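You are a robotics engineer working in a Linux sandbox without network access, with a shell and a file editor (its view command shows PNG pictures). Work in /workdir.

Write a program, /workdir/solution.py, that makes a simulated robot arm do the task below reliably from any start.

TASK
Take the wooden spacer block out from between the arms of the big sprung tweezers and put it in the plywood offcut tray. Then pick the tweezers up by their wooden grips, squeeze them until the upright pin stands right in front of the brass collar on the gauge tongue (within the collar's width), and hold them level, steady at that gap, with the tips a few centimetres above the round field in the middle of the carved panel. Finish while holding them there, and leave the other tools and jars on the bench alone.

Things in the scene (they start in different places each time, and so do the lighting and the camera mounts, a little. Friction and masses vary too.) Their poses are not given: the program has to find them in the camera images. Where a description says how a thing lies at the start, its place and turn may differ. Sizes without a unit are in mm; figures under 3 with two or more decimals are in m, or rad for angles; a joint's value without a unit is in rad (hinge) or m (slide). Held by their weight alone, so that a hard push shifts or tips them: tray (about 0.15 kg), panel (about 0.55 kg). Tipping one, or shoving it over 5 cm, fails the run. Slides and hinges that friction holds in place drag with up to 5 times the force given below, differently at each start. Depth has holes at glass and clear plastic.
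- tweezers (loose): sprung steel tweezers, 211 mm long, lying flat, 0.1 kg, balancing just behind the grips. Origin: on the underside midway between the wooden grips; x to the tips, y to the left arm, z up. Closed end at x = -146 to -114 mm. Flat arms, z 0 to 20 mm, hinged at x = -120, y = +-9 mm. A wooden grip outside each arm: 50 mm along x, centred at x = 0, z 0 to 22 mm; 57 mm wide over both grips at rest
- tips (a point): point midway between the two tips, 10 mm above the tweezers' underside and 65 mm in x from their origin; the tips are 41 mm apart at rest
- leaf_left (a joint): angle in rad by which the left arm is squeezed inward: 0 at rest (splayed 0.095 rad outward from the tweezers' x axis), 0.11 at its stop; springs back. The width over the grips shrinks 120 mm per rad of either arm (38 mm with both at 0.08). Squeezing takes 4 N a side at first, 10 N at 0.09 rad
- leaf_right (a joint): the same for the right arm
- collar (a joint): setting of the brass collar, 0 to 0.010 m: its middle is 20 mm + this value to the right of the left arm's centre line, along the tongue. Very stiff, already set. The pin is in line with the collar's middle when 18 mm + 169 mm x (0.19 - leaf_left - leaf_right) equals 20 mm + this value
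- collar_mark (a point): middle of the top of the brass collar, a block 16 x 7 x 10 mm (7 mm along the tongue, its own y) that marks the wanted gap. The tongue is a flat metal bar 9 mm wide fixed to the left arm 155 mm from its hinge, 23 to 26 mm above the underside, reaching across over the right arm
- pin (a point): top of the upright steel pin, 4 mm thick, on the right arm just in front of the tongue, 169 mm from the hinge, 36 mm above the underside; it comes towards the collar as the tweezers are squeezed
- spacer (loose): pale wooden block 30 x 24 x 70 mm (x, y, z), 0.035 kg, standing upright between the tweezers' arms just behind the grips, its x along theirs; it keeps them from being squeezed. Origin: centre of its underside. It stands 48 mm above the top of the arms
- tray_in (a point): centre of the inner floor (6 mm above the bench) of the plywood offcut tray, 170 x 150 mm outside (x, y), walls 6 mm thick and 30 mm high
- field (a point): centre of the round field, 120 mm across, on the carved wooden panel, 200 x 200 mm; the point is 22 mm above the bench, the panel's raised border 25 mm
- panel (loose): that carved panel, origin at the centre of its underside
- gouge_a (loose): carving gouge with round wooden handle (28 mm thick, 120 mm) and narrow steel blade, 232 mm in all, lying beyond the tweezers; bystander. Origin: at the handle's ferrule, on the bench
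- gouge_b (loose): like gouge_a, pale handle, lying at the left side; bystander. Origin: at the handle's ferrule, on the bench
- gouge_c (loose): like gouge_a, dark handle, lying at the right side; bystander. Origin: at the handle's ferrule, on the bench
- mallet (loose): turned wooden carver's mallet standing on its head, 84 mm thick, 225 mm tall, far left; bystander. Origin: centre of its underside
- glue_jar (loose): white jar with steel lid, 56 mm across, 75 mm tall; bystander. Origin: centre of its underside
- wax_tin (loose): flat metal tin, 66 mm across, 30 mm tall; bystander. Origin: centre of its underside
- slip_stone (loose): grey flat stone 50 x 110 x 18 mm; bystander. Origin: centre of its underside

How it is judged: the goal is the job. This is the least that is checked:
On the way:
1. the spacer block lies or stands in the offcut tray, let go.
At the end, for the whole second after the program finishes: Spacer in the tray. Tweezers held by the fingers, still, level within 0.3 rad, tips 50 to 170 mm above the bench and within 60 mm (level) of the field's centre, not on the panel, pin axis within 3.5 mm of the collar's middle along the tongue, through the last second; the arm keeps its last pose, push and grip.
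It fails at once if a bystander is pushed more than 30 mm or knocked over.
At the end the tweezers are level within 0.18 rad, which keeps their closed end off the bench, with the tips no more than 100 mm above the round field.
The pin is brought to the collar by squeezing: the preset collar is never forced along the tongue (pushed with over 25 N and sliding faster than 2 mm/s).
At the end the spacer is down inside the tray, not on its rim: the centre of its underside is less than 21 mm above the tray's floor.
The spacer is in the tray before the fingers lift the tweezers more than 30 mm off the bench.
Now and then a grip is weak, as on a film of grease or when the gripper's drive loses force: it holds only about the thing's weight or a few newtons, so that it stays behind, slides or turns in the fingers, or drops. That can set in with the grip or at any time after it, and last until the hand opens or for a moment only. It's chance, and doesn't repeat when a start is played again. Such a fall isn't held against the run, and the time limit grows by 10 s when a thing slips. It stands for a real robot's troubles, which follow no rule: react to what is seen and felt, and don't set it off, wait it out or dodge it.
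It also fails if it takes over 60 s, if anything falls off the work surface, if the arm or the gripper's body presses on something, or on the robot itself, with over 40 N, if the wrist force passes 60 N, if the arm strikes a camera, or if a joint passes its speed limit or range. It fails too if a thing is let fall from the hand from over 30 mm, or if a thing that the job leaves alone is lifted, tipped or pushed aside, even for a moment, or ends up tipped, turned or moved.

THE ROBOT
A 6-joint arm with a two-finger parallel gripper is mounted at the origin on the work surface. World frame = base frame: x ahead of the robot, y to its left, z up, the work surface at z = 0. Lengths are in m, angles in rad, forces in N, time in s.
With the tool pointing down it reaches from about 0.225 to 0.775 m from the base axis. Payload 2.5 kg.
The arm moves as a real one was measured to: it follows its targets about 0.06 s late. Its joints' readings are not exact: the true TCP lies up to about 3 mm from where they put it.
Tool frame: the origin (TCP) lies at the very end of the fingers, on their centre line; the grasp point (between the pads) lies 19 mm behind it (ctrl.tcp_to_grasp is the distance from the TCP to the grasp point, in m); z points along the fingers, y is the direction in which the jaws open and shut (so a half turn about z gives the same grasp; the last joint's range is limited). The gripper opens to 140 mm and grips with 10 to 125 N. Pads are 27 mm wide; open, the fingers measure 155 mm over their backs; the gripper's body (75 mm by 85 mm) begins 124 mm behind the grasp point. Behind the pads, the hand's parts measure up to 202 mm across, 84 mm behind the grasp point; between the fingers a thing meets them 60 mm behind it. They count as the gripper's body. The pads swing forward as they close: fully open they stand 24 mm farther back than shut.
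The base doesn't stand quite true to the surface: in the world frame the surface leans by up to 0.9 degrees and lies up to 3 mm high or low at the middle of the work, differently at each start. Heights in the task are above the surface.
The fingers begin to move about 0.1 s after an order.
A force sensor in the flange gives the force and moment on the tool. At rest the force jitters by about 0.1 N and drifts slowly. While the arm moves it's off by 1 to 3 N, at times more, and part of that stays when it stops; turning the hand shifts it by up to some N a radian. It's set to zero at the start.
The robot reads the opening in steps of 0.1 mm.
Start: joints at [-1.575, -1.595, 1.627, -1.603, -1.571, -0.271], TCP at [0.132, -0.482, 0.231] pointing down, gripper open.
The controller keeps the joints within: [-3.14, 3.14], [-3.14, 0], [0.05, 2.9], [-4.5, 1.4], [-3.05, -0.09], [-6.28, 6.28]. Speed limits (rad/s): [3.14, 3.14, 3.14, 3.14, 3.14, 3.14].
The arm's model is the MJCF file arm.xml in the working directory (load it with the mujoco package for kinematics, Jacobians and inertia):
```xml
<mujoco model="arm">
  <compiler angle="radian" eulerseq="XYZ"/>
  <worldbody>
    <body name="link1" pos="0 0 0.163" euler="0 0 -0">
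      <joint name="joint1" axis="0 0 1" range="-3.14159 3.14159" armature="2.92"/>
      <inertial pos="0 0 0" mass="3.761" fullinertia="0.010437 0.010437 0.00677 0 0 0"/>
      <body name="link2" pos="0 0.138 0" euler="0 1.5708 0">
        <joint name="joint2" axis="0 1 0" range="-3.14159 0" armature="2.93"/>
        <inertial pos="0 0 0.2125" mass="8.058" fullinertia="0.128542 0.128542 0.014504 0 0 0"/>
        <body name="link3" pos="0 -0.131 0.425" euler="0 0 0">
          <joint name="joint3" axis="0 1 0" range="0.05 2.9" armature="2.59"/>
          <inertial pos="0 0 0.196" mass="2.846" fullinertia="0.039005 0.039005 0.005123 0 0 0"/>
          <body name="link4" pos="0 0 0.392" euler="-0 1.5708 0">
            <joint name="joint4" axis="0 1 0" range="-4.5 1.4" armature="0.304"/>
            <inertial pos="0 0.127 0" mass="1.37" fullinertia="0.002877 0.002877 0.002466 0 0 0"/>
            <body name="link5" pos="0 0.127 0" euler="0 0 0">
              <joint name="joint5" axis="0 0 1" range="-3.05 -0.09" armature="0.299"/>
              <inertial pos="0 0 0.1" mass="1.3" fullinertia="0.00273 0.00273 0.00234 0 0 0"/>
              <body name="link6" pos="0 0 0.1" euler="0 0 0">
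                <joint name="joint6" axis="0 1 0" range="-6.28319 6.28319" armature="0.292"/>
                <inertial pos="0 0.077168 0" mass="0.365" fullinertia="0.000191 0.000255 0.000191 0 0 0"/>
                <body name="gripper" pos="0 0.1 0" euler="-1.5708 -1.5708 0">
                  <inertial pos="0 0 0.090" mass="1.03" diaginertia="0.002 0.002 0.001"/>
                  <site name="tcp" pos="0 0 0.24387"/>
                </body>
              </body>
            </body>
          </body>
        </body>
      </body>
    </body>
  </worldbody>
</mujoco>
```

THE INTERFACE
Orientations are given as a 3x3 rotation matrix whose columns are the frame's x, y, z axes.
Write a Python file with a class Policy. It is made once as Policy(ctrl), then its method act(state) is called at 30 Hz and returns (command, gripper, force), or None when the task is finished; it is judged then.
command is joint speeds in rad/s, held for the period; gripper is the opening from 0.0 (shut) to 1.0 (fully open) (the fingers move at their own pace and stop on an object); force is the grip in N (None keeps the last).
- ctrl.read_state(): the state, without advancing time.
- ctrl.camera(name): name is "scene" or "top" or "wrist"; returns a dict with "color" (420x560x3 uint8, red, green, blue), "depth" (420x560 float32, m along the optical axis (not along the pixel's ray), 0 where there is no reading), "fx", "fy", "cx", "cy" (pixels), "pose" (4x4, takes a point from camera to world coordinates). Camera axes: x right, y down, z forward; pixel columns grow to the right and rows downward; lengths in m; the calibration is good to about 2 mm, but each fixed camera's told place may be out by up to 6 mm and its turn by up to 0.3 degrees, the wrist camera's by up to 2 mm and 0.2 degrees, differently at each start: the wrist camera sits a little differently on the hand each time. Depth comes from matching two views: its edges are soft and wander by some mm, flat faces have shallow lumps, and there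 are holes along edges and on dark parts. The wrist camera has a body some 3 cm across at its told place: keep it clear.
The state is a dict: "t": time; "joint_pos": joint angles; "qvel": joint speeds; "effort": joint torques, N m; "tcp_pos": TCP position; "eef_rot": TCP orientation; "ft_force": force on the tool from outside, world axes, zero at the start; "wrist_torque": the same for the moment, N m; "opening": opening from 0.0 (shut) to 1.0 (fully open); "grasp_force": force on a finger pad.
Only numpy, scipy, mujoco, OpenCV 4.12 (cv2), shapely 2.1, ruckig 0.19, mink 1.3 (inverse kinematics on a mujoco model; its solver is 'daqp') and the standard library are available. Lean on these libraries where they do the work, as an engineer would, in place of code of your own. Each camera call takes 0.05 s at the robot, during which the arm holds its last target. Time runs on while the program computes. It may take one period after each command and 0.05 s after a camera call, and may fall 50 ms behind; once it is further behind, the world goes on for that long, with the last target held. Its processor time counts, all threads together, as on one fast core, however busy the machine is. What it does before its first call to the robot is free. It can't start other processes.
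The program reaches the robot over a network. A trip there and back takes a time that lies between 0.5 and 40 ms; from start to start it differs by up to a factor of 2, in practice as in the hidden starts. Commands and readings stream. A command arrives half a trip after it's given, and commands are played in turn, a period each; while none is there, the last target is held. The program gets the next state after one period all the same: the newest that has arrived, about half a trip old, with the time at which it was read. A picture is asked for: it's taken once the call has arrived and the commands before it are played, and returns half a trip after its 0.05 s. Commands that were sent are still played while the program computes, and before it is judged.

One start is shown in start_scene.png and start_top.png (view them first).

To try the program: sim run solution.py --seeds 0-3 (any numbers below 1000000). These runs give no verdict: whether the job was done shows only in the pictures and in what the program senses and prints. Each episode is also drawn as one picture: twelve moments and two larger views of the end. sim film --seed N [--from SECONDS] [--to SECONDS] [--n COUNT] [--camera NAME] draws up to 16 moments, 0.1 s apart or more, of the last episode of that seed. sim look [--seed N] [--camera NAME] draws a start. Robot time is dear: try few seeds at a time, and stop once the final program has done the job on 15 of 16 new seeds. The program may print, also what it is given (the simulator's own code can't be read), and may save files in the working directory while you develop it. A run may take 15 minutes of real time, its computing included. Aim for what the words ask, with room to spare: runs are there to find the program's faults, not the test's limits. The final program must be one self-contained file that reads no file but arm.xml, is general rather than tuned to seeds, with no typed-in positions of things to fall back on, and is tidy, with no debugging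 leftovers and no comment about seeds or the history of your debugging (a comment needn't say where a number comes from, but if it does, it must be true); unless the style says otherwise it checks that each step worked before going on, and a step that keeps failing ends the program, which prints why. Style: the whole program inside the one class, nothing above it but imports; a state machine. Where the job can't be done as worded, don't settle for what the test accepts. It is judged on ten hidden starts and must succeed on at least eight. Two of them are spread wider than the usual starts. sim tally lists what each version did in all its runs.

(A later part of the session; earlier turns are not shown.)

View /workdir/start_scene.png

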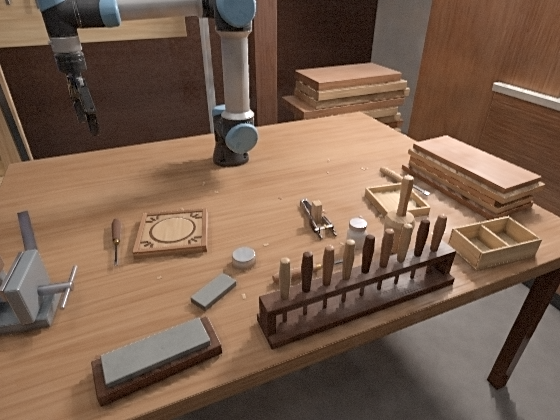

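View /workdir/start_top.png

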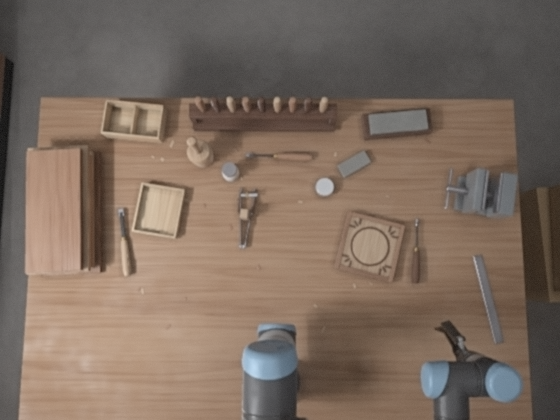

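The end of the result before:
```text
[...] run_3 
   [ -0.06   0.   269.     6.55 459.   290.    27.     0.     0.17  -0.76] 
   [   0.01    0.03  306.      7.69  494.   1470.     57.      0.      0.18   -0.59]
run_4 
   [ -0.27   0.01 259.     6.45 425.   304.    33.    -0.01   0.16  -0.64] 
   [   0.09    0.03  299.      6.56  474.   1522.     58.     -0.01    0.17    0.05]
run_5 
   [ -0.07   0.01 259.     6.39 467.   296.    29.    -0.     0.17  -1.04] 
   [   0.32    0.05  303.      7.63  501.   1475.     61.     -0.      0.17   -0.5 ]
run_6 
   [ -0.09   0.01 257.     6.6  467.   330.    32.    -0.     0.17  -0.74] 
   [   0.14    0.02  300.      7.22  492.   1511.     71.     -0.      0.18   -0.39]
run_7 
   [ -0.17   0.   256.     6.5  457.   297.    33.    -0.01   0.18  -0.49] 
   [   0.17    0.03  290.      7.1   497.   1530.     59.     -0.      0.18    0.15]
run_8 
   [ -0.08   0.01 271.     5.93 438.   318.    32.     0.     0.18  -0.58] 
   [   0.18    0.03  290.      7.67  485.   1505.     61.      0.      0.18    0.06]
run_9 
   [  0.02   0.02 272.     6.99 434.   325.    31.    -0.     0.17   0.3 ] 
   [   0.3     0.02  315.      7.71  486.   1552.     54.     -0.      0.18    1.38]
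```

```bash
cd /workdir; rm data/run_12.pkl data/run_14.pkl; touch data/run_12.x data/run_14.x; python dev/mk.py fc carry_tweezers,1.9,0.2,60 ; sim run dev/fc.py --seeds 12 | sed 's/<panel.*lift_tweezers@19/.../' ; python dev/mk.py ff place_spacer,0.0,0.25,28 carry_tweezers,2.25,0.2,60 ; sim run dev/ff.py --seeds 12-13
```

```text
seed 12: ran (60.99 s, 3.52 s of it while the program computed)
  peaks (forces smoothed over 0.04 s; joint_speed as a share of its limit): {'wrist_N': 15.01, 'joint_speed': 0.38}
  printed:
    22.3 s: the grip gave way
    28.3 s: the tweezers turned in the fingers
    30.1 s: there is no room for a finger beside the grips
    39.5 s: the tweezers turned in the fingers
    44.2 s: the tweezers turned in the fingers
    49.0 s: the tweezers turned in the fingers
    53.8 s: the tweezers turned in the fingers
    run 15 ....1 route[[0.62, 0.05, 0.06, -0.21], [0.39, 0.24, 0.06, 0.91], [0.46, 0.33, 0.06, 0.91]] [j41.8 o0.1 t0.02 z7] carry_tweezers@20.1 [j41.8 o0.2 t0.02 z7] FAULT@22.0 set_down@22.3 let_go_tweezers@22.5 find_tweezers@23.4 <tweezers [0.411 0.29  0.992] 12.4> (h24.1 p0.12 tight1 sh0.0) grip_tweezers@24.1 [j44.5 o3.1 t0.18 z8] let_go_tweezers@28.3 find_tweezers@29.4 <tweezers [0.408 0.291 1.01 ] 12.5> (h24.7 p0.12 tight1 sh0.035999998450279236) shift_tweezers@30.1 find_tweezers@35.6 <tweezers [0.376 0.307 1.121] 11.0> (h3.3 p-0.04 tight0 sh0.0) grip_tweezers@36.4 [j44.4 o5.7 t0.25 z27] let_go_tweezers@39.5 find_tweezers@40.6 <tweezers [0.372 0.308 1.138] 11.2> (h3.4 p-0.04 tight0 sh0.0) grip_tweezers@41.2 [j44.4 o5.4 t0.31 z27] let_go_tweezers@44.2 find_tweezers@45.4 <tweezers [0.369 0.31  1.156] 11.1> (h3.4 p-0.03 tight0 sh0.0) grip_tweezers@46.0 [j44.4 o5.8 t0.30 z26] let_go_tweezers@49.0 find_tweezers@50.1 <tweezers [0.365 0.311 1.18 ] 11.2> (h3.4 p-0.03 tight0 sh0.0) grip_tweezers@50.8 [j44.4 o5.4 t0.33 z25] let_go_tweezers@53.8 find_tweezers@54.9 <tweezers [0.36  0.312 1.203] 11.3> (h3.6 p-0.03 tight0 sh0.0) grip_tweezers@55.6
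    58.6 s: the tweezers turned in the fingers
    Giving up: step 'find_tweezers' keeps failing (last trouble: the tweezers turned in the fingers)
seed 12 drawn, picture: /workdir/pics/film_28_12.png
1 run
seed 12: ran (31.56 s, 1.94 s of it while the program computed)
  peaks (forces smoothed over 0.04 s; joint_speed as a share of its limit): {'wrist_N': 39.97, 'joint_speed': 0.38}
  printed:
    22.1 s: the grip gave way
    Holding: pin -0.1 mm from the collar's middle, tilt 0.00 rad, tips 46 mm above the field and 2 mm from its centre
    run 16 <panel [0.511 0.39  0.237] 18.3> <tray [ 0.55  -0.306 -0.062] 9.7> inspect@0.8 <tray [ 0.55  -0.308 -0.008] 18.9> <panel [0.502 0.389 0.253] 21.0> find_start@4.4 <tweezers [ 0.63   0.049 -0.204] 10.5> find_spacer@5.7 (size[0.035 0.026] top0.071 h30.7 jaw0.056 tight0) grip_spacer@6.9 lift_spacer@9.2 route[[0.6, 0.05, 0.08, -0.2], [0.55, -0.31, 0.08, -0.2]] carry_spacer@10.0 place_spacer@11.6 FAULT@11.7 let_go_spacer@12.4 find_spacer@13.3 find_tweezers@13.9 <tweezers [ 0.63   0.049 -0.203] 12.5> (h1.1 p0.00 tight0 sh0.0) grip_tweezers@15.4 [j44.2 o3.5 t0.03 z8] [j41.8 o0.0 t0.03 z7] lift_tweezers@18.7 route[[0.62, 0.05, 0.06, -0.2], [0.39, 0.24, 0.06, 0.91], [0.46, 0.33, 0.06, 0.91]] [j41.8 o0.1 t0.02 z7] carry_tweezers@19.6 [j41.8 o0.5 t0.02 z7] FAULT@21.9 set_down@22.1 let_go_tweezers@22.5 find_tweezers@23.4 <tweezers [0.469 0.351 0.589] 12.5> find_tweezers@24.1 <tweezers [0.469 0.35  0.594] 12.5> (h25.1 p-0.06 tight0 sh0.0) grip_tweezers@25.3 [j44.2 o4.0 t0.03 z6] [j41.5 o0.1 t0.03 z6] lift_tweezers@28.5 route[[0.46, 0.34, 0.06, 0.59], [0.44, 0.34, 0.06, 0.66]] [j41.5 o-0.1 t0.01 z5] carry_tweezers@29.2 [j41.5 o-0.2 t0.00 z5] hold@29.8 [j41.5 o0.4 t0.00 z5] [j41.5 o-0.1 t0.00 z5] done@30.2
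seed 13: ran (30.79 s, 1.59 s of it while the program computed)
  peaks (forces smoothed over 0.04 s; joint_speed as a share of its limit): {'wrist_N': 34.7, 'joint_speed': 0.41}
  printed:
    22.4 s: the grip gave way
    Holding: pin +0.4 mm from the collar's middle, tilt 0.07 rad, tips 48 mm above the field and 0 mm from its centre
    run 17 <panel [0.494 0.273 0.105] 18.6> <tray [ 0.483 -0.411 -0.028] 8.3> inspect@0.8 <tray [ 0.477 -0.409 -0.014] 19.0> <panel [0.481 0.269 0.109] 21.0> find_start@4.2 <tweezers [ 0.577  0.083 -0.148] 10.6> find_spacer@5.3 (size[0.034 0.024] top0.071 h30.9 jaw0.054 tight0) grip_spacer@6.5 lift_spacer@8.8 route[[0.54, 0.09, 0.08, -0.15], [0.48, -0.41, 0.08, -0.15]] carry_spacer@9.5 place_spacer@11.6 FAULT@11.7 let_go_spacer@12.3 find_spacer@13.2 find_tweezers@13.8 <tweezers [ 0.576  0.083 -0.151] 12.5> (h0.9 p0.00 tight0 sh0.0) grip_tweezers@15.6 [j44.2 o11.8 t0.03 z7] [j36.1 o-0.1 t0.01 z7] lift_tweezers@18.9 route[[0.57, 0.08, 0.06, -0.15], [0.42, 0.09, 0.06, 1.26], [0.46, 0.2, 0.06, 1.26]] [j36.1 o0.0 t0.01 z6] carry_tweezers@19.8 [j36.1 o-0.0 t0.01 z6] FAULT@22.1 set_down@22.4 let_go_tweezers@22.7 find_tweezers@23.6 <tweezers [0.463 0.178 1.264] 12.7> (h26.4 p0.18 tight0 sh0.0) grip_tweezers@24.3 [j44.2 o10.4 t0.07 z8] [j37.1 o-0.0 t0.06 z8] lift_tweezers@27.6 route[[0.46, 0.17, 0.06, 1.26], [0.46, 0.2, 0.06, 1.26]] [j37.1 o-0.1 t0.07 z8] carry_tweezers@28.4 [j37.1 o0.3 t0.07 z7] hold@29.0 [j37.1 o-0.3 t0.07 z7] [j37.1 o0.4 t0.07 z7] done@29.4
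seed 12 drawn, picture: /workdir/pics/film_30_12.png
seed 13 drawn, picture: /workdir/pics/film_30_13.png
2 run
```

```bash
cd /workdir; python - <<'E'
from dev.util import *
d=pickle.load(open('data/run_15.pkl','rb'))
S=d['shots']; print([(i,c['state'],round(c['st']['t'],1)) for i,c in enumerate(S)])
sel=[c for c in S if c['st']['t']>23][:6]
cr=lambda a:cv2.resize(a[70:370,150:370],None,fx=1.5,fy=1.5)
cv2.imwrite('m.png',np.hstack([np.vstack([cr(c['color'][...,::-1]),cr(hm(c,-.005,.075))]) for c in sel]))
E
```

View /workdir/m.png

```text
[(0, 'inspect', 2.3), (1, 'inspect', 4.3), (2, 'find_start', 5.7), (3, 'find_spacer', 7.0), (4, 'grip_spacer', 9.3), (5, 'lift_spacer', 10.0), (6, 'place_spacer', 11.7), (7, 'find_spacer', 14.4), (8, 'find_tweezers', 15.8), (9, 'grip_tweezers', 18.8), (10, 'grip_tweezers', 19.1), (11, 'lift_tweezers', 20.1), (12, 'carry_tweezers', 21.7), (13, 'find_tweezers', 24.1), (14, 'grip_tweezers', 28.3), (15, 'find_tweezers', 30.1), (16, 'find_tweezers', 36.4), (17, 'grip_tweezers', 39.5), (18, 'find_tweezers', 41.2), (19, 'grip_tweezers', 44.2), (20, 'find_tweezers', 46.0), (21, 'grip_tweezers', 49.0), (22, 'find_tweezers', 50.8), (23, 'grip_tweezers', 53.8), (24, 'find_tweezers', 55.6)]
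```

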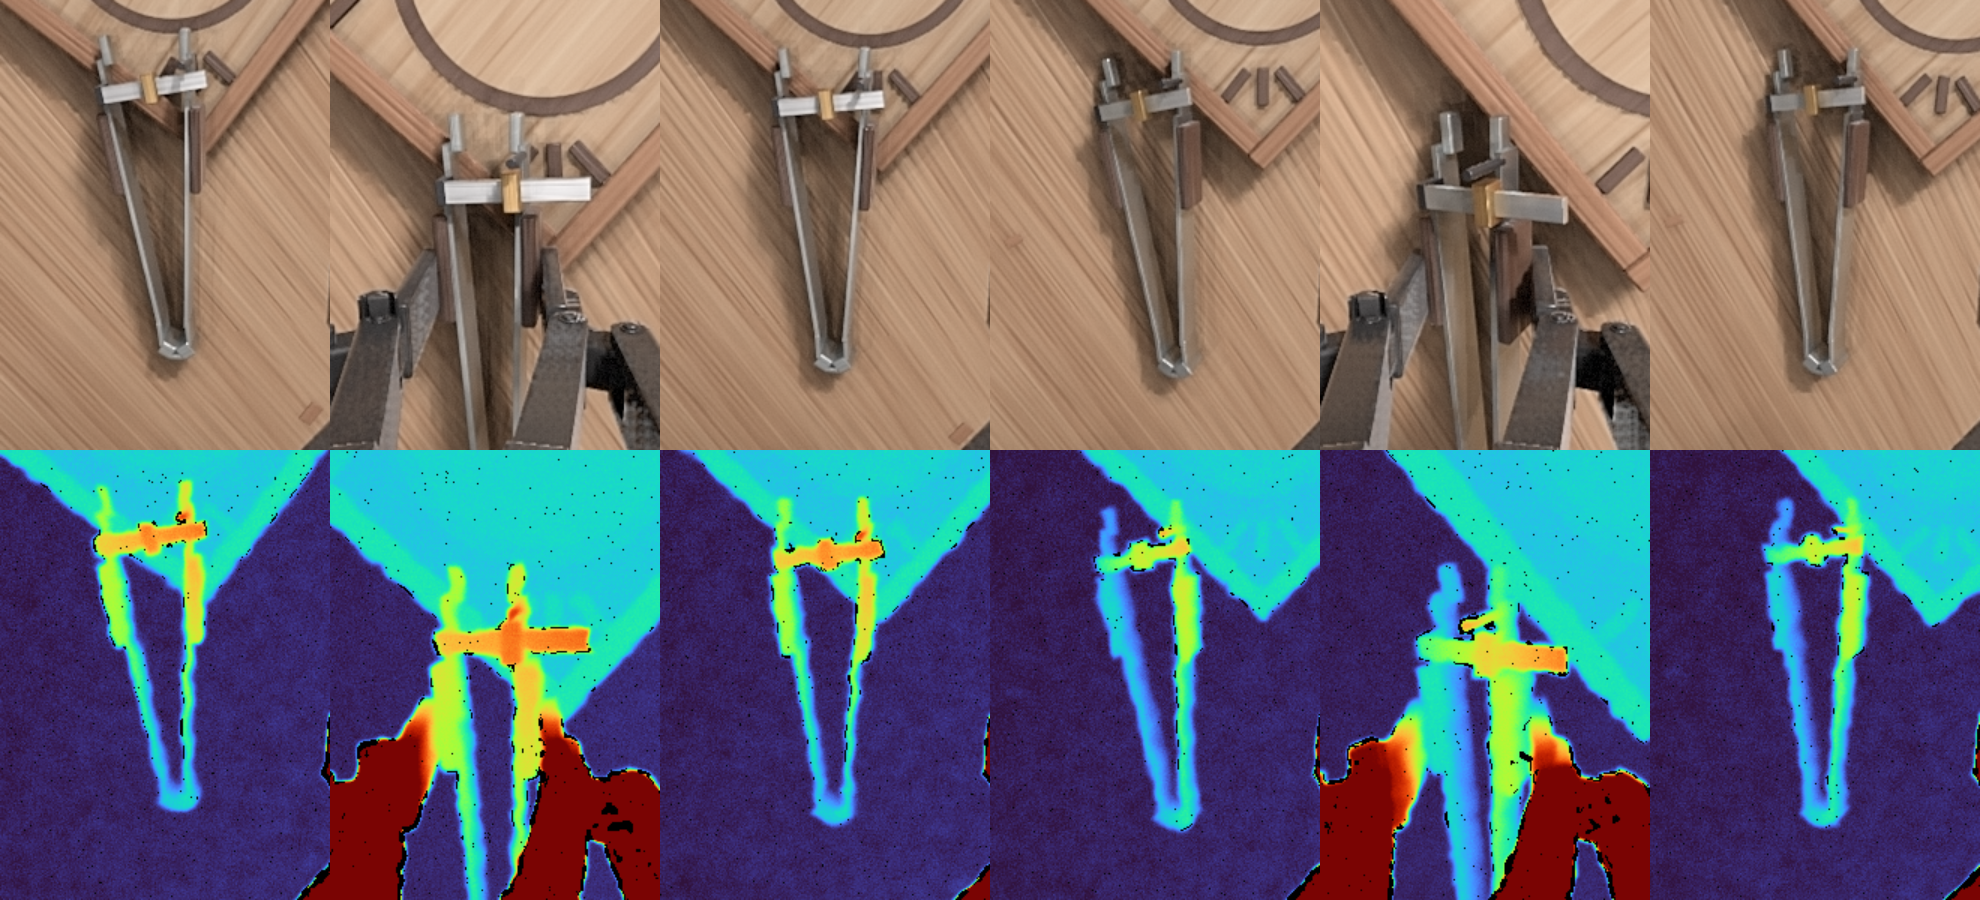

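```bash
cd /workdir; python - <<'E'
from dev.ed import Ed
with Ed() as rep:
    rep('''        return self.recover(trouble, "let_go_tweezers") if trouble else "lift_tweezers"
''','''        if not trouble:
            return "lift_tweezers"
        if self.tweezers_loose():
            return self.recover(trouble, "let_go_tweezers")
        z = max(self.pose[2] + 0.025, self.bench_z(self.pose) + self.CARRY_HEIGHT)
        yield from self.move(self.with_z(self.pose, z), 0.15, stop=self.tweezers_gone)
        return self.recover(trouble, "set_down")
''')
    rep('''        for shift in shifts[np.argsort(np.linalg.norm(shifts, axis=1))]:
            pose = self.pose + shift
''','''        level = np.r_[self.pose[:4], 0.0]
        for shift in shifts[np.argsort(np.linalg.norm(shifts, axis=1))]:
            pose = level + shift
''')
    rep("        return self.pose.copy()\n","        return level\n")
    rep("self.move(near, 0.12, stop","self.move(near, 0.08, stop")
    rep('''        slid = grasp["seat"] - self.spacer_seat()
        if self.spacer_gone() or np.isnan(slid):
            return self.recover("the spacer stayed behind", "let_go_spacer")
''','''        slid = self.spacer_slide()
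        if self.spacer_gone():
            return self.recover("the spacer stayed behind", "let_go_spacer")
''')
    rep('''        slid = grasp["seat"] - self.spacer_seat()
        if self.spacer_gone() or np.isnan(slid):
''','''        slid = self.spacer_slide()
        if self.spacer_gone():
''')
    rep('''    def tweezers_gone(self):''','''    def spacer_slide(self):
        """How far the spacer has slid out since it was gripped; all the way if it is unseen."""
        return self.grasp["seat"] - np.nan_to_num(self.spacer_seat())

    def tweezers_gone(self):''')
    rep('''        pose = np.r_[self.pose_at(self.tweezers, front''','''        pose = np.r_[self.pose_at(self.tweezers, front''')
E
python dev/mk.py fc carry_tweezers,1.9,0.2,60 ; sim run dev/fc.py --seeds 12 | sed 's/<panel.*carry_spacer/.../';  python dev/mk.py fg lift_spacer,0.45,0.2,28 carry_tweezers,2.0,0.2,60 ; sim run dev/fg.py --seeds 15-16
```

```text
seed 12: ran (39.73 s, 1.84 s of it while the program computed)
  peaks (forces smoothed over 0.04 s; joint_speed as a share of its limit): {'wrist_N': 14.68, 'joint_speed': 0.38}
  printed:
    22.4 s: the grip gave way
    27.6 s: the tweezers turned in the fingers
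    Holding: pin -0.2 mm from the collar's middle, tilt 0.02 rad, tips 48 mm above the field and 0 mm from its centre
    run 18 ...@9.9 place_spacer@11.6 let_go_spacer@12.9 find_spacer@13.9 find_tweezers@14.5 <tweezers [ 0.63   0.049 -0.205] 12.6> (h1.1 p0.00 tight0 sh0.0) grip_tweezers@15.9 [j44.2 o3.5 t0.03 z8] [j41.8 o0.2 t0.03 z7] lift_tweezers@19.2 route[[0.62, 0.05, 0.06, -0.21], [0.39, 0.24, 0.06, 0.91], [0.46, 0.33, 0.06, 0.91]] [j41.8 o0.3 t0.02 z7] carry_tweezers@20.1 [j41.8 o0.8 t0.01 z7] FAULT@22.1 set_down@22.4 let_go_tweezers@22.6 find_tweezers@23.5 <tweezers [0.414 0.29  0.98 ] 12.4> (h23.5 p0.15 tight0 sh0.0) grip_tweezers@24.2 [j44.5 o2.9 t0.12 z8] set_down@27.6 let_go_tweezers@30.4 find_tweezers@31.4 <tweezers [0.354 0.214 0.991] 12.5> (h1.0 p0.00 tight0 sh0.0) grip_tweezers@32.1 [j44.2 o4.0 t0.03 z8] [j41.5 o-0.2 t0.02 z7] lift_tweezers@35.4 route[[0.35, 0.21, 0.06, 0.99], [0.39, 0.24, 0.06, 0.91], [0.46, 0.33, 0.06, 0.91]] [j41.5 o-0.1 t0.01 z7] carry_tweezers@36.3 [j41.5 o-0.1 t0.01 z7] [j41.5 o-0.9 t0.01 z7] hold@38.0 [j41.5 o-0.9 t0.02 z7] [j41.5 o-0.2 t0.02 z7] done@38.4
seed 12 drawn, picture: /workdir/pics/film_31_12.png
1 run
seed 15: ran (37.38 s, 1.66 s of it while the program computed)
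  peaks (forces smoothed over 0.04 s; joint_speed as a share of its limit): {'wrist_N': 19.31, 'joint_speed': 0.45}
  printed:
    10.0 s: the spacer slid in the fingers
    28.1 s: the grip on the tweezers gave way
    Holding: pin -0.4 mm from the collar's middle, tilt 0.01 rad, tips 46 mm above the field and 0 mm from its centre
    run 19 <panel [0.402 0.377 0.069] 17.6> <tray [ 0.402 -0.359  0.201] 8.0> inspect@0.8 <tray [ 0.403 -0.353  0.176] 19.3> <panel [0.394 0.373 0.069] 21.2> find_start@4.2 <tweezers [ 0.56   0.127 -0.299] 10.6> find_spacer@5.3 (size[0.031 0.025] top0.071 h30.7 jaw0.055 tight0) grip_spacer@6.7 lift_spacer@9.0 route[[0.53, 0.14, 0.08, -0.3], [0.4, -0.35, 0.07, -0.3]] FAULT@9.5 let_go_spacer@10.0 find_spacer@11.0 (size[0.032 0.026] top0.071 h30.6 jaw0.056 tight0) grip_spacer@11.6 lift_spacer@13.9 route[[0.54, 0.13, 0.08, -0.3], [0.4, -0.35, 0.07, -0.3]] carry_spacer@14.6 place_spacer@16.7 let_go_spacer@18.0 find_spacer@19.0 find_tweezers@19.6 <tweezers [ 0.561  0.127 -0.298] 12.6> (h0.9 p0.00 tight0 sh0.0) grip_tweezers@21.3 [j44.2 o10.5 t0.03 z7] [j37.0 o-0.2 t0.01 z6] lift_tweezers@24.6 route[[0.55, 0.13, 0.06, -0.3], [0.38, 0.19, 0.06, 1.51], [0.39, 0.3, 0.07, 1.51]] [j37.0 o-0.0 t0.01 z6] carry_tweezers@25.5 FAULT@27.6 [None] [None] set_down@28.1 let_go_tweezers@28.1 find_tweezers@29.2 <tweezers [0.381 0.202 1.524] 12.5> (h1.1 p0.00 tight0 sh0.0) grip_tweezers@29.9 [j44.2 o11.3 t0.04 z8] [j36.4 o-0.6 t0.03 z7] lift_tweezers@33.3 route[[0.38, 0.19, 0.06, 1.52], [0.38, 0.19, 0.06, 1.51], [0.39, 0.3, 0.06, 1.51]] [j36.4 o-0.2 t0.01 z7] carry_tweezers@34.2 [j36.4 o-0.6 t0.01 z6] [j36.4 o-0.0 t0.01 z6] hold@35.6 [j36.4 o-0.2 t0.02 z6] [j36.4 o-0.4 t0.01 z6] done@36.0
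seed 16: ran (35.95 s, 1.61 s of it while the program computed)
  peaks (forces smoothed over 0.04 s; joint_speed as a share of its limit): {'wrist_N': 4.27, 'joint_speed': 0.38}
  printed:
    10.4 s: the spacer slid in the fingers
    26.6 s: the grip gave way
    Holding: pin +0.0 mm from the collar's middle, tilt 0.01 rad, tips 47 mm above the field and 0 mm from its centre
    run 20 <panel [0.55  0.408 0.505] 16.8> <tray [ 0.497 -0.332  0.209] 9.5> inspect@0.9 <tray [ 0.498 -0.317  0.209] 19.0> <panel [0.545 0.412 0.512] 21.0> find_start@4.4 <tweezers [ 0.617 -0.086 -0.09 ] 10.2> find_spacer@6.0 (size[0.032 0.026] top0.071 h30.8 jaw0.056 tight0) grip_spacer@7.1 lift_spacer@9.4 route[[0.58, -0.08, 0.08, -0.09], [0.5, -0.32, 0.08, -0.09]] FAULT@9.9 let_go_spacer@10.4 find_spacer@11.3 (size[0.036 0.026] top0.071 h30.7 jaw0.056 tight0) grip_spacer@11.9 lift_spacer@14.2 route[[0.59, -0.08, 0.08, -0.09], [0.5, -0.32, 0.08, -0.09]] carry_spacer@15.0 place_spacer@16.2 let_go_spacer@17.3 find_spacer@18.3 find_tweezers@18.9 <tweezers [ 0.616 -0.087 -0.092] 12.5> (h1.0 p0.00 tight0 sh0.0) grip_tweezers@20.1 [j44.2 o11.8 t0.02 z7] [j36.1 o-0.5 t0.03 z6] lift_tweezers@23.4 route[[0.61, -0.09, 0.07, -0.09], [0.4, 0.3, 0.07, 0.65], [0.49, 0.37, 0.06, 0.65]] [j36.1 o-0.5 t0.01 z6] carry_tweezers@24.3 FAULT@26.4 [j36.1 o-0.6 t0.02 z6] set_down@26.6 let_go_tweezers@26.9 find_tweezers@27.9 <tweezers [0.407 0.309 0.658] 12.4> (h0.9 p0.00 tight0 sh0.0) grip_tweezers@28.5 [j44.2 o11.7 t0.02 z7] [j36.1 o-0.1 t0.01 z6] lift_tweezers@31.9 route[[0.4, 0.3, 0.06, 0.66], [0.4, 0.3, 0.06, 0.65], [0.49, 0.37, 0.06, 0.65]] [j36.1 o-0.3 t0.01 z6] carry_tweezers@32.9 [j36.1 o-0.2 t0.01 z6] [j36.1 o-0.1 t0.01 z6] hold@34.2 [j36.1 o0.1 t0.01 z6] [j36.1 o0.0 t0.01 z6] done@34.6
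seed 15 drawn, picture: /workdir/pics/film_33_15.png
seed 16 drawn, picture: /workdir/pics/film_33_16.png
2 run
```

```bash
cd /workdir; cat > dev/off3.py <<'E'
from dev.util import *
import glob,sys
from solution import Policy
from scipy import ndimage
p=Policy(None)
for f in sorted(glob.glob('data/run_*.pkl')):
    d=pickle.load(open(f,'rb')); p.bystanders=d['by']; out=[]
    for c in d['shots']:
        if c['state']!='find_spacer': continue
        p.sensed=c['st']; p.pose=c['hand']; p.ctrl=type('C',(),{'camera':lambda s,n:c})(); p.bench=c['bench'].copy()
        shot,points,in_hand,sharp=p.wrist_shot()
        hand = ((shot["depth"] > 0) & (in_hand[..., 2] > 0)& np.all(np.abs(in_hand[..., :2]) < [0.05, 0.115], -1))
        hand = cv2.dilate(hand.astype(np.uint8), p.disc(13)) > 0
        v=p.height_map(points[sharp&~hand]); s=p.find_spacer(v,p.pose[:2])
        relief=np.nan_to_num(v)
        solid = cv2.morphologyEx(relief, cv2.MORPH_OPEN, p.disc(9)); ground = cv2.morphologyEx(relief, cv2.MORPH_OPEN, p.disc(25))
        L,n=ndimage.label(solid-ground>.012); blob=L==p.sample(L,s['centre'][None])[0]
        crown=blob&(relief>s['top']-.012)
        out.append(f"{'S' if s['standing'] else 'L'} {s['size'][0]*1e3:.0f}x{s['size'][1]*1e3:.0f} top{s['top']*1e3:.0f} r{crown.sum()/blob.sum():.2f} flat{(abs(relief[crown]-s['top'])<.003).mean():.2f} n{n}")
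    print(f[9:-4],' | '.join(out))
E
python -m dev.off3
```

```text
0 S 32x25 top70 r0.78 flat0.80 n13 | S 34x26 top76 r0.97 flat0.82 n6
1 S 32x26 top71 r0.86 flat0.83 n20 | S 34x24 top77 r0.99 flat0.91 n8
10 S 36x25 top71 r0.71 flat0.81 n6 | L 73x35 top64 r0.46 flat0.42 n39 | L 75x35 top31 r0.99 flat0.84 n10
11 S 33x25 top71 r0.93 flat0.88 n50 | S 34x25 top71 r0.76 flat0.82 n43 | S 32x25 top77 r0.95 flat0.89 n4
13 S 34x26 top71 r0.72 flat0.81 n10 | L 48x20 top30 r0.99 flat0.55 n8 | S 34x24 top71 r0.93 flat0.89 n8 | S 34x24 top71 r0.98 flat0.90 n8 | S 34x24 top77 r0.97 flat0.90 n5
15 S 32x26 top71 r0.94 flat0.91 n19 | S 33x24 top77 r0.93 flat0.91 n8
16 S 35x26 top71 r0.74 flat0.83 n18 | S 32x26 top77 r0.98 flat0.89 n16
17 S 34x24 top71 r0.89 flat0.87 n43 | S 33x24 top77 r0.99 flat0.89 n6
18 S 32x26 top71 r0.82 flat0.86 n20 | S 31x25 top77 r0.93 flat0.89 n12
19 S 31x25 top71 r0.87 flat0.92 n13 | S 32x26 top71 r0.69 flat0.86 n23 | S 34x24 top77 r0.98 flat0.90 n5
2 S 34x26 top71 r0.72 flat0.78 n32 | S 32x28 top77 r0.98 flat0.85 n7
20 S 32x26 top71 r0.99 flat0.86 n16 | S 36x26 top71 r0.83 flat0.84 n14 | S 34x26 top77 r0.98 flat0.86 n14
3 S 34x25 top71 r0.83 flat0.82 n20 | S 32x26 top77 r0.94 flat0.91 n6
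4 S 33x27 top71 r0.91 flat0.83 n41 | S 34x25 top77 r0.99 flat0.88 n3
5 S 32x26 top71 r0.96 flat0.84 n26 | S 34x26 top77 r0.98 flat0.82 n8
6 S 34x26 top71 r0.95 flat0.84 n19 | S 34x24 top77 r0.94 flat0.82 n6
7 S 33x26 top71 r0.91 flat0.84 n17 | S 34x26 top77 r0.98 flat0.84 n4
8 S 35x27 top71 r0.83 flat0.83 n27 | S 33x27 top77 r0.95 flat0.85 n4
9 S 36x25 top71 r0.91 flat0.85 n25 | L 75x36 top25 r0.99 flat0.81 n3 | L 76x34 top31 r0.99 flat0.83 n7
```

```bash
cd /workdir; python - <<'E'
from dev.ed import Ed
with Ed() as rep:
    rep('''standing = top > 0.062 and crown.sum() > 0.6 * blob.sum()''','''standing = top > 0.062 and np.mean(relief[window][crown] > top - 0.003) > 0.65''')
    rep('''            least, most = (0.022, 0.042) if standing else (0.045, 0.09)
            if least < length < most and 0.017 < width < 0.044 and top < 0.105:''','''            least, most = (0.022, 0.045) if standing else (0.03 if top > 0.055 else 0.058, 0.092)
            if least < length < most and 0.02 < width < 0.048 and top < 0.105:''')
    rep("TRAY_INSIDE = np.array([0.079, 0.069])","TRAY_HALF_SIZE = np.array([0.085, 0.075])")
    rep("< self.TRAY_INSIDE + 0.004","< self.TRAY_HALF_SIZE + 0.005")
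    rep("shapely.box(-0.085, -0.075, 0.085, 0.075)","shapely.box(*-self.TRAY_HALF_SIZE, *self.TRAY_HALF_SIZE)")
    rep('''        down = spacer["top"] < self.TRAY_FLOOR + (0.075 if spacer["standing"] else 0.035)
        return inside.all() and down
''','''        centred = np.abs(self.to_local(self.tray, spacer["centre"])) < self.TRAY_HALF_SIZE - 0.008
        down = spacer["top"] < self.TRAY_FLOOR + (0.075 if spacer["standing"] else 0.035)
        return inside.all() and centred.all() and down
''')
    rep('''        if standing and np.hypot(*self.to_local(self.tweezers, spacer["centre"])) < 0.05:
''','''        if standing and abs(self.wrap(2 * (heading - self.tweezers[2]))) < 0.4:
''')
    rep('''        if standing and abs(self.wrap(2 * (heading - self.tweezers[2]))) < 0.4:
            heading = self.tweezers[2]    # it stands square between the arms
''','''        if standing and abs(self.wrap(2 * (heading - self.tweezers[2]))) < 0.4:
            heading = self.tweezers[2]    # known more exactly than the small block's own
''')
    rep('''        self.tweezers, self.spacer_place = found, place
''','''        self.tweezers = found
        self.spacer_place = self.to_world(found, np.array([-0.035, 0.0]))
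''')
    rep('''> 0.0015
                or abs(before["offset"]''','''> 0.0012
                or abs(after["tilt"] - before["tilt"]) > 0.025
                or abs(before["offset"]''')
    rep('''"the gap has not settled"''','''"the tweezers have not settled"''')
    rep('''        before = self.read_gauge()
''','''        before = self.read_gauge() or self.read_gauge()
''')
    rep('''        after = self.read_gauge()
''','''        after = self.read_gauge() or self.read_gauge()
''')
E
awk 'length>100{print FILENAME": "FNR}' solution.py; sed -n 1,470p solution.py
```

```text
solution.py: 721
import collections

import cv2
import mink
import mujoco
import numpy as np
import ruckig
import shapely
from scipy import ndimage, optimize
from scipy.spatial.transform import Rotation


class Policy:
    """Moves the spacer to the tray, then holds the squeezed tweezers over the panel's field.

    A state machine: each `state_*` method is a generator that yields joint speeds and returns
    the name of the next state. A hand pose is (x, y, z, yaw, pitch) of the TCP. The hand frame
    has x towards the wrist camera's side, y to the left and z up along the fingers; the tweezers
    are held with their axes along it, so that the camera looks down on the pin and the collar.
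    Lengths are in m, and a "height" is above the bench.
    """

    class Failure(Exception):
        """The job cannot go on."""

    PERIOD = 1 / 30
    JOINT_SPEED = 2.5
    FEEL_SPEED = 0.016
    REACH = (0.27, 0.76)
    JAW_OPEN = 0.140
    SPACER_FORCE, TWEEZERS_FORCE = 14.0, 30.0
    MAX_VISITS = 8

    CELL = 0.002
    MAP_CORNER = np.array([-0.1, -0.85])
    MAP_SHAPE = (510, 850)

    SURVEY_HEIGHT = 0.27
    LOOK_HEIGHT = 0.115
    CARRY_HEIGHT = 0.05
    TRAY_FLOOR = 0.006
    TRAY_HALF_SIZE = np.array([0.085, 0.075])
    FIELD_HEIGHT = 0.022
    TIPS_OVER_FIELD = 0.048

    # In the tweezers' frame
    TIPS = np.array([0.065, 0.0, 0.010])
    TCP_ON_GRIPS = np.array([-0.009, 0.0, 0.001])
    PAD_SWING = 0.002
    HELD_TIPS = TIPS - TCP_ON_GRIPS - [0.0, 0.0, PAD_SWING]
    COLLAR_X, COLLAR_TOP, ARM_TOP = 0.035, 0.030, 0.019
    JAW_AROUND_GRIPS = 0.073
    JAW_RANGE = (0.032, 0.044)
    JAW_PER_PIN = 120 / 169
    PIN_TOLERANCE = 0.001
    TILT_TOLERANCE = 0.10

    # Lowest outer points of the nearly shut hand: fingers, linkage, body and camera
    HAND = np.array([(x, y, z)
                     for xs, ys, z in [((-0.014, 0.014), (-0.04, 0.0, 0.04), 0.0),
                                       ((-0.02, 0.02), (-0.08, -0.06, 0.06, 0.08), 0.06),
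                                       ((-0.045, 0.045), (-0.045, 0.0, 0.045), 0.14),
                                       ((0.07, 0.105), (-0.005, 0.035), 0.2)]
                     for x in xs for y in ys])
    OPEN_HAND = HAND * [1, 1.3, 1]
    HELD_TWEEZERS = np.array([(x, side * y, -0.003) for side in (-1, 0, 1) for x, y in
                              [(-0.137, 0.012), (-0.1, 0.015), (-0.065, 0.015), (-0.03, 0.02),
                               (0.01, 0.025), (0.045, 0.04), (0.075, 0.022)]])

    def __init__(self, ctrl):
        cv2.setNumThreads(1)
        self.arm = mink.Configuration(mujoco.MjModel.from_xml_path("arm.xml"))
        self.task = mink.FrameTask("tcp", "site", position_cost=1.0, orientation_cost=0.3)
        self.limits = [mink.ConfigurationLimit(self.arm.model)]
        self.cells = self.MAP_CORNER + self.CELL * np.moveaxis(np.indices(self.MAP_SHAPE), 0, -1)
        self.build_shapes()
        self.ctrl = ctrl

        self.sensed = None          # latest robot state
        self.pose = None            # commanded hand pose
        self.jaw = self.JAW_OPEN    # commanded opening
        self.force = self.SPACER_FORCE
        self.bench = np.zeros(3)    # plane z = a x + b y + c
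        self.relief = None          # height map of everything but the tweezers
        self.bystanders = None      # map of the cells taken by things to leave alone
        self.panel = self.tray = self.tweezers = None   # (x, y, yaw)
        self.leads = []             # places where the top camera suggests the spacer stands
        self.spacer_place = None    # where the spacer was last seen or felt
        self.grasp = None           # the planned grasp on the spacer, later on the tweezers
        self.route = None           # the planned waypoints with the thing in hand

        self.visits = collections.Counter()
        self.trouble = "none"
        self.running = self.state_survey()

    # ------------------------------------------------------------------ state machine

    def act(self, state):
        self.sensed = state
        try:
            while self.running is not None:
                try:
                    return next(self.running), self.jaw / self.JAW_OPEN, self.force
                except StopIteration as result:
                    self.enter(result.value)
        except self.Failure as failure:
            print(f"Giving up: {failure}")
            self.running = None
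        return None

    def enter(self, name):
        self.visits[name] += 1
        if self.visits[name] > self.MAX_VISITS:
            raise self.Failure(f"step '{name}' keeps failing (last trouble: {self.trouble})")
        self.running = None if name == "done" else getattr(self, "state_" + name)()

    def recover(self, trouble, name):
        """Note what went wrong, and pass on the name of the state that deals with it."""
        self.trouble = trouble
        print(f"{self.sensed['t']:.1f} s: {trouble}")
        return name

    def state_survey(self):
        """Find the panel, the tray and the spacer roughly, with the top camera."""
        axis = self.sensed["eef_rot"][:, 0]
        self.pose = np.r_[self.sensed["tcp_pos"], np.arctan2(axis[1], axis[0]), 0.0]
        self.arm.update(self.sensed["joint_pos"])
        shots = [self.ctrl.camera("top") for _ in range(5)]
        depths = np.array([shot["depth"] for shot in shots])
        depth = depths.sum(0) / np.maximum((depths > 0).sum(0), 1)
        points = self.unproject(shots[0], depth)
        arm = cv2.dilate(((depth > 0) & (points[..., 2] > 0.28)).astype(np.uint8), self.disc(15))
        self.relief = np.nan_to_num(self.height_map(points[(depth > 0) & (arm == 0)]))
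        self.relief[self.distances(self.pose) < 0.13] = 0.0    # the fingers
        self.relief[self.distances((0, 0)) < 0.09] = 0.25      # the arm's base
        self.panel, _ = self.find_panel()
        self.tray, _ = self.find_tray()
        self.leads = self.find_posts()
        yield from self.wait(self.PERIOD)
        return "inspect"

    def state_inspect(self):
        """Confirm the panel and the tray with the wrist camera, the nearer one first."""
        for name in sorted(("panel", "tray"),
                           key=lambda n: np.hypot(*(getattr(self, n)[:2] - self.pose[:2]))):
            place = getattr(self, name)[:2]
            view = yield from self.look_at(place, self.bearing(place), self.SURVEY_HEIGHT)
            self.merge(view)
            find = getattr(self, "find_" + name)
            found, contrast = find(place, 0.06)
            if contrast < 0.012:
                setattr(self, name, find()[0])
                return self.recover(f"the {name} is not where the top camera put it", "inspect")
            setattr(self, name, found)
        return "find_start"

    def state_find_start(self):
        """Follow the top camera's leads to the tweezers, and map what is to be left alone."""
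        if not self.leads:
            raise self.Failure("the tweezers with their spacer are nowhere in sight")
        place = self.leads.pop(0)
        view = yield from self.look_at(place, self.bearing(place), self.LOOK_HEIGHT + 0.04)
        self.merge(view)
        found = self.find_tweezers(view, place)
        if found is None:
            return self.recover("the post seen from above is not the spacer", "find_start")
        self.tweezers = found
        self.spacer_place = self.to_world(found, np.array([-0.035, 0.0]))
        self.relief[self.covered("tweezers", self.tweezers, 0.015)] = 0.0
        others = ((self.relief > 0.009) & ~self.covered("panel", self.panel, 0.012)
                  & ~self.covered("tray", self.tray, 0.012))
        self.bystanders = ndimage.binary_opening(others, np.ones((3, 3)))
        return "find_spacer"

    def state_find_spacer(self):
        """Look for the spacer: either it is down in the tray, or a grasp on it is planned."""
        yaw = self.pose[3] if self.grasp else self.tweezers[2]
        for height in (self.LOOK_HEIGHT, self.SURVEY_HEIGHT):
            view = yield from self.look_at(self.spacer_place, yaw, height)
            spacer = self.find_spacer(view, self.spacer_place)
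            if spacer is not None:
                break
        else:
            self.spacer_place = (self.spacer_place + self.tray[:2]) / 2
            return self.recover("the spacer is not in sight", "find_spacer")
        well_seen = (height == self.LOOK_HEIGHT
                     and np.hypot(*(spacer["centre"] - self.spacer_place)) < 0.05)
        self.spacer_place = spacer["centre"]
        if not well_seen:
            return "find_spacer"
        if self.is_in_tray(spacer):
            self.relief[self.distances(spacer["centre"]) < 0.035] = spacer["top"]
            return "find_tweezers"
        self.grasp = self.plan_spacer_grasp(view, spacer)
        return "grip_spacer"

    def state_grip_spacer(self):
        grasp = self.grasp
        self.jaw = grasp["jaw"]
        yield from self.move(self.with_z(grasp["pose"], self.pose[2]))
        yield from self.await_jaws()
        if not (yield from self.descend(grasp["pose"], grasp["tight"])):
            return self.recover("the fingers met something beside the spacer", "let_go_spacer")
        self.jaw = 0.0
        yield from self.await_jaws()
        grasp["seat"] = self.spacer_seat()
        if abs(self.opening - grasp["width"]) > 0.012 or np.isnan(grasp["seat"]):
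            return self.recover("the fingers missed the spacer", "let_go_spacer")
        grasp["width"] = self.opening
        return "lift_spacer"

    def state_lift_spacer(self):
        grasp, start = self.grasp, self.pose.copy()
        hang = self.height_of(start)
        load = np.array([(x, y, -hang) for x in (-0.025, 0, 0.025) for y in (-0.02, 0.02)])
        endings = [[self.pose_at(self.tray, self.TRAY_FLOOR + hang, start[3] + turn)]
                   for turn in (0.0, -0.5, 0.5, -1.0, 1.0)]
        self.route = self.plan_route(endings, self.CARRY_HEIGHT + hang, self.HAND, load)
        yield from self.move(self.route[0], 0.15, stop=self.spacer_gone)
        yield from self.wait(0.1)
        slid = self.spacer_slide()
        if self.spacer_gone():
            return self.recover("the spacer stayed behind", "let_go_spacer")
        if abs(slid) > 0.006:
            yield from self.touch_down(start[2] + 1.5 * abs(slid), start[2] + max(slid, 0.0),
                                       self.spacer_gone)
            return self.recover("the spacer slid in the fingers", "let_go_spacer")
        return "carry_spacer"

    def state_carry_spacer(self):
        for waypoint in self.route[1:]:
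            if not (yield from self.move(waypoint, 0.3, 1.0, stop=self.spacer_gone)):
                self.spacer_place = self.pose[:2].copy()
                return self.recover("the spacer fell on the way", "let_go_spacer")
        self.spacer_place = self.pose[:2].copy()
        return "place_spacer"

    def state_place_spacer(self):
        """Lower the spacer until it meets the tray's floor."""
        grasp = self.grasp
        yield from self.wait(0.1)
        slid = self.spacer_slide()
        if self.spacer_gone():
            return self.recover("the spacer fell over the tray", "let_go_spacer")
        floor = self.bench_z(self.pose) + self.TRAY_FLOOR
        most_hang = self.height_of(grasp["pose"]) + 1.5 * abs(slid)
        least_hang = max(grasp["tall"] - grasp["seat"] + slid, 0.004)
        yield from self.touch_down(floor + max(most_hang, least_hang), floor + least_hang + 0.001,
                                   self.spacer_gone)
        return "let_go_spacer"

    def state_let_go_spacer(self):
        yield from self.let_go(self.grasp["jaw"])
        return "find_spacer"

    def state_find_tweezers(self):
        """Measure where the tweezers lie, and plan the grasp on their grips."""
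        for height in (self.LOOK_HEIGHT, self.SURVEY_HEIGHT):
            middle = self.to_world(self.tweezers, np.array([-0.03, 0.0]))
            view = yield from self.look_at(middle, self.tweezers[2], height)
            found = self.find_tweezers(view, middle)
            if found is not None:
                break
        else:
            return self.recover("the tweezers are not in sight", "find_tweezers")
        well_seen = (height == self.LOOK_HEIGHT and np.hypot(*(found - self.tweezers)[:2]) < 0.04
                     and abs(self.wrap(found[2] - self.tweezers[2])) < 0.4)
        self.tweezers = found
        if not well_seen:
            return "find_tweezers"
        self.grasp = self.plan_tweezers_grasp(view)
        if self.grasp["shift"]:
            return self.recover("there is no room for a finger beside the grips", "shift_tweezers")
        return "grip_tweezers"

    def state_shift_tweezers(self):
        """Put the shut fingers between the arms and draw the tweezers off what they lie against."""
        inside = self.grasp["inside"]
        aside = inside.copy()
        aside[:2] += self.grasp["shift"] * self.axes(inside)[:2, 1]
        if self.sample(self.bystanders, self.sweep(aside, self.HELD_TWEEZERS)).any():
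            raise self.Failure("the tweezers are hemmed in on both sides")
        self.jaw = 0.0
        yield from self.move(self.with_z(inside, self.pose[2]))
        yield from self.await_jaws()
        if (yield from self.descend(inside, tight=True)):
            yield from self.move(aside, 0.07)
            yield from self.move(aside + 0.2 * (inside - aside))
            self.tweezers[:2] += self.pose[:2] - inside[:2]
        yield from self.let_go(0.0)
        return "find_tweezers"

    def state_grip_tweezers(self):
        grasp = self.grasp["pose"]
        self.jaw, self.force = self.JAW_AROUND_GRIPS, self.TWEEZERS_FORCE
        above = grasp.copy()
        above[:3] += self.axes(grasp)[:, 2] * (self.pose[2] - grasp[2])
        yield from self.move(self.with_z(above, self.pose[2]))
        yield from self.await_jaws()
        if not (yield from self.descend(grasp, self.grasp["tight"])):
            return self.recover("the fingers met something beside the grips", "let_go_tweezers")
        self.jaw = 0.054
        yield from self.await_jaws()
        self.jaw = self.JAW_RANGE[1]
        yield from self.move(self.with_z(grasp, grasp[2] + self.PAD_SWING))
        trouble = yield from self.squeeze()
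        if not trouble:
            return "lift_tweezers"
        if self.tweezers_loose():
            return self.recover(trouble, "let_go_tweezers")
        z = max(self.pose[2] + 0.025, self.bench_z(self.pose) + self.CARRY_HEIGHT)
        yield from self.move(self.with_z(self.pose, z), 0.15, stop=self.tweezers_gone)
        return self.recover(trouble, "set_down")

    def state_lift_tweezers(self):
        """Plan the way and lift. Coming in tips first, a fall leaves room beside the grips."""
        height = self.FIELD_HEIGHT + self.TIPS_OVER_FIELD - self.HELD_TIPS[2]
        over_panel = np.hypot(*(self.pose[:2] - self.panel[:2])) < 0.17
        endings = [[self.pose_at(self.to_world((*self.panel[:2], yaw),
                                               np.array([-self.HELD_TIPS[0] - short, 0.0])),
                                 height, yaw)
                    for short in ((0.0,) if over_panel else (0.11, 0.0))]
                   for yaw in self.bearing(self.panel) + np.arange(-2.0, 2.1, 0.25)]
        self.route = self.plan_route(endings, max(height, self.height_of(self.pose) + 0.03),
                                     self.HAND, self.HELD_TWEEZERS)
        goal = self.route[-1]
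        self.route.append(self.pose_at(goal, height, goal[3]))
        yield from self.move(self.route.pop(0), 0.12, 0.6, stop=self.tweezers_loose)
        trouble = yield from self.squeeze()
        return self.recover(trouble, "set_down") if trouble else "carry_tweezers"

    def state_carry_tweezers(self):
        for waypoint in self.route:
            if np.abs(waypoint - self.pose).max() < 0.001:
                continue
            arrived = yield from self.move(waypoint, 0.25, 0.7, stop=self.tweezers_loose)
            trouble = (yield from self.squeeze()) if arrived else "the grip gave way"
            if trouble:
                return self.recover(trouble, "set_down")
        return "hold"

    def state_hold(self):
        """Finish once two looks agree that the tweezers are still, at the gap, over the field."""
        before = self.read_gauge() or self.read_gauge()
        yield from self.wait(0.3)
        after = self.read_gauge() or self.read_gauge()
        trouble = self.grip_trouble(before) or self.grip_trouble(after)
        if trouble:
            return self.recover(trouble, "set_down")
        if (np.abs(after["collar"] - before["collar"]).max() > 0.0012
                or abs(after["tilt"] - before["tilt"]) > 0.025
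                or abs(before["offset"] + after["offset"]) / 2 > 1.5 * self.PIN_TOLERANCE):
            trouble = yield from self.squeeze()
            return self.recover(trouble or "the tweezers have not settled",
                                "set_down" if trouble else "hold")
        tips = self.pose[:3] + self.axes(self.pose) @ after["tips"]
        print(f"Holding: pin {1e3 * after['offset']:+.1f} mm from the collar's middle, "
              f"tilt {after['tilt']:.2f} rad, tips "
              f"{1e3 * (self.height_of(tips) - self.FIELD_HEIGHT):.0f} mm above the field and "
              f"{1e3 * np.hypot(*(tips[:2] - self.panel[:2])):.0f} mm from its centre")
        return "done"

    def state_set_down(self):
        """Lay badly held tweezers on the nearest clear bench, to take them afresh."""
        if not self.tweezers_gone():
            yield from self.move(self.clear_spot(), 0.2, 0.7, stop=self.tweezers_gone)
        if not self.tweezers_gone():
            bench = self.bench_z(self.pose)
            yield from self.touch_down(bench + 0.02, bench + 0.004, self.tweezers_gone)
        self.tweezers = np.r_[self.pose[:2], self.pose[3]]
        return "let_go_tweezers"

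    def state_let_go_tweezers(self):
        yield from self.let_go(self.JAW_AROUND_GRIPS)
        return "find_tweezers"

    # ------------------------------------------------------------------ the grip

    @property
    def opening(self):
        return self.sensed["opening"] * self.JAW_OPEN

    def spacer_gone(self):
        return self.opening < self.grasp["width"] - 0.008

    def spacer_slide(self):
        """How far the spacer has slid out since it was gripped; all the way if it is unseen."""
        return self.grasp["seat"] - np.nan_to_num(self.spacer_seat())

    def tweezers_gone(self):
        return self.sensed["grasp_force"] < 0.3 and self.opening < self.jaw + 0.002

    def tweezers_loose(self):
        return self.sensed["grasp_force"] < 2.5 or self.opening > self.jaw + 0.003

    def grip_trouble(self, gauge):
        """What is wrong with the hold on the tweezers, or None."""
        if self.tweezers_loose():
            return "the grip on the tweezers gave way"
        if gauge is None:
            return "the pin and the collar are not in sight"
        if gauge["tilt"] > self.TILT_TOLERANCE:
            return "the tweezers turned in the fingers"
        if np.abs(gauge["tips"] - self.HELD_TIPS).max() > 0.012:
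            return "the tweezers slid in the fingers"
        return None

    def squeeze(self):
        """Set the jaws so that the pin stands in front of the collar. Returns any trouble."""
        for _ in range(5):
            yield from self.await_jaws()
            gauge = self.read_gauge() or self.read_gauge()
            trouble = self.grip_trouble(gauge)
            if trouble or abs(gauge["offset"]) < self.PIN_TOLERANCE:
                return trouble
            self.jaw = np.clip(self.jaw - self.JAW_PER_PIN * gauge["offset"], *self.JAW_RANGE)
        return "the pin does not come to the collar"

    def await_jaws(self):
        """Wait until the fingers have stopped, at the ordered opening or on a thing."""
        recent = collections.deque(maxlen=4)
        for tick in range(75):
            recent.append(self.opening)
            started = tick >= 9 or abs(self.opening - self.jaw) < 0.0008
            if started and len(recent) == recent.maxlen and np.ptp(recent) < 0.00025:
                return
            yield np.zeros(6)

    def let_go(self, jaw):
        self.jaw = jaw
        yield from self.await_jaws()
        z = max(self.pose[2], self.bench_z(self.pose) + self.LOOK_HEIGHT)
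        yield from self.move(self.with_z(self.pose, z), 0.3)

    # ------------------------------------------------------------------ motion

    def wait(self, seconds):
        for _ in range(round(seconds / self.PERIOD)):
            yield np.zeros(6)

    def track(self, pose):
        """Joint speeds that bring the hand to a nearby pose in one period."""
        tool = mink.SO3.from_matrix(self.axes(pose) * [1, -1, -1])
        self.task.set_target(mink.SE3.from_rotation_and_translation(tool, pose[:3]))
        start = self.arm.q
        for _ in range(2):
            step = mink.solve_ik(self.arm, [self.task], 1.0, "daqp", 1e-8, limits=self.limits)
            self.arm.integrate_inplace(step, 1.0)
        speeds = (self.arm.q - start) / self.PERIOD
        speeds /= max(1.0, np.abs(speeds).max() / self.JOINT_SPEED)
        self.arm.update(start + speeds * self.PERIOD)
        self.pose = pose
        return speeds

    def move(self, goal, speed=0.5, accel=1.5, stop=None):
        """Go straight to a pose. Brakes and returns False if `stop()` turns true on the way."""
        planner = ruckig.Ruckig(5, self.PERIOD)
        order, sample = ruckig.InputParameter(5), ruckig.OutputParameter(5)
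        goal = np.array(goal)
        goal[3] = self.pose[3] + self.wrap(goal[3] - self.pose[3])
        order.current_position, order.target_position = list(self.pose), list(goal)
        order.max_velocity = [speed] * 3 + [1.3, 0.6]
        order.max_acceleration = [accel] * 3 + [3 * accel] * 2
        order.max_jerk = [12.0] * 3 + [40.0] * 2
        order.synchronization = ruckig.Synchronization.Phase
        arrived, result = True, ruckig.Result.Working
        while result == ruckig.Result.Working:
            if arrived and stop is not None and stop():
                arrived = False
                order.control_interface = ruckig.ControlInterface.Velocity
```

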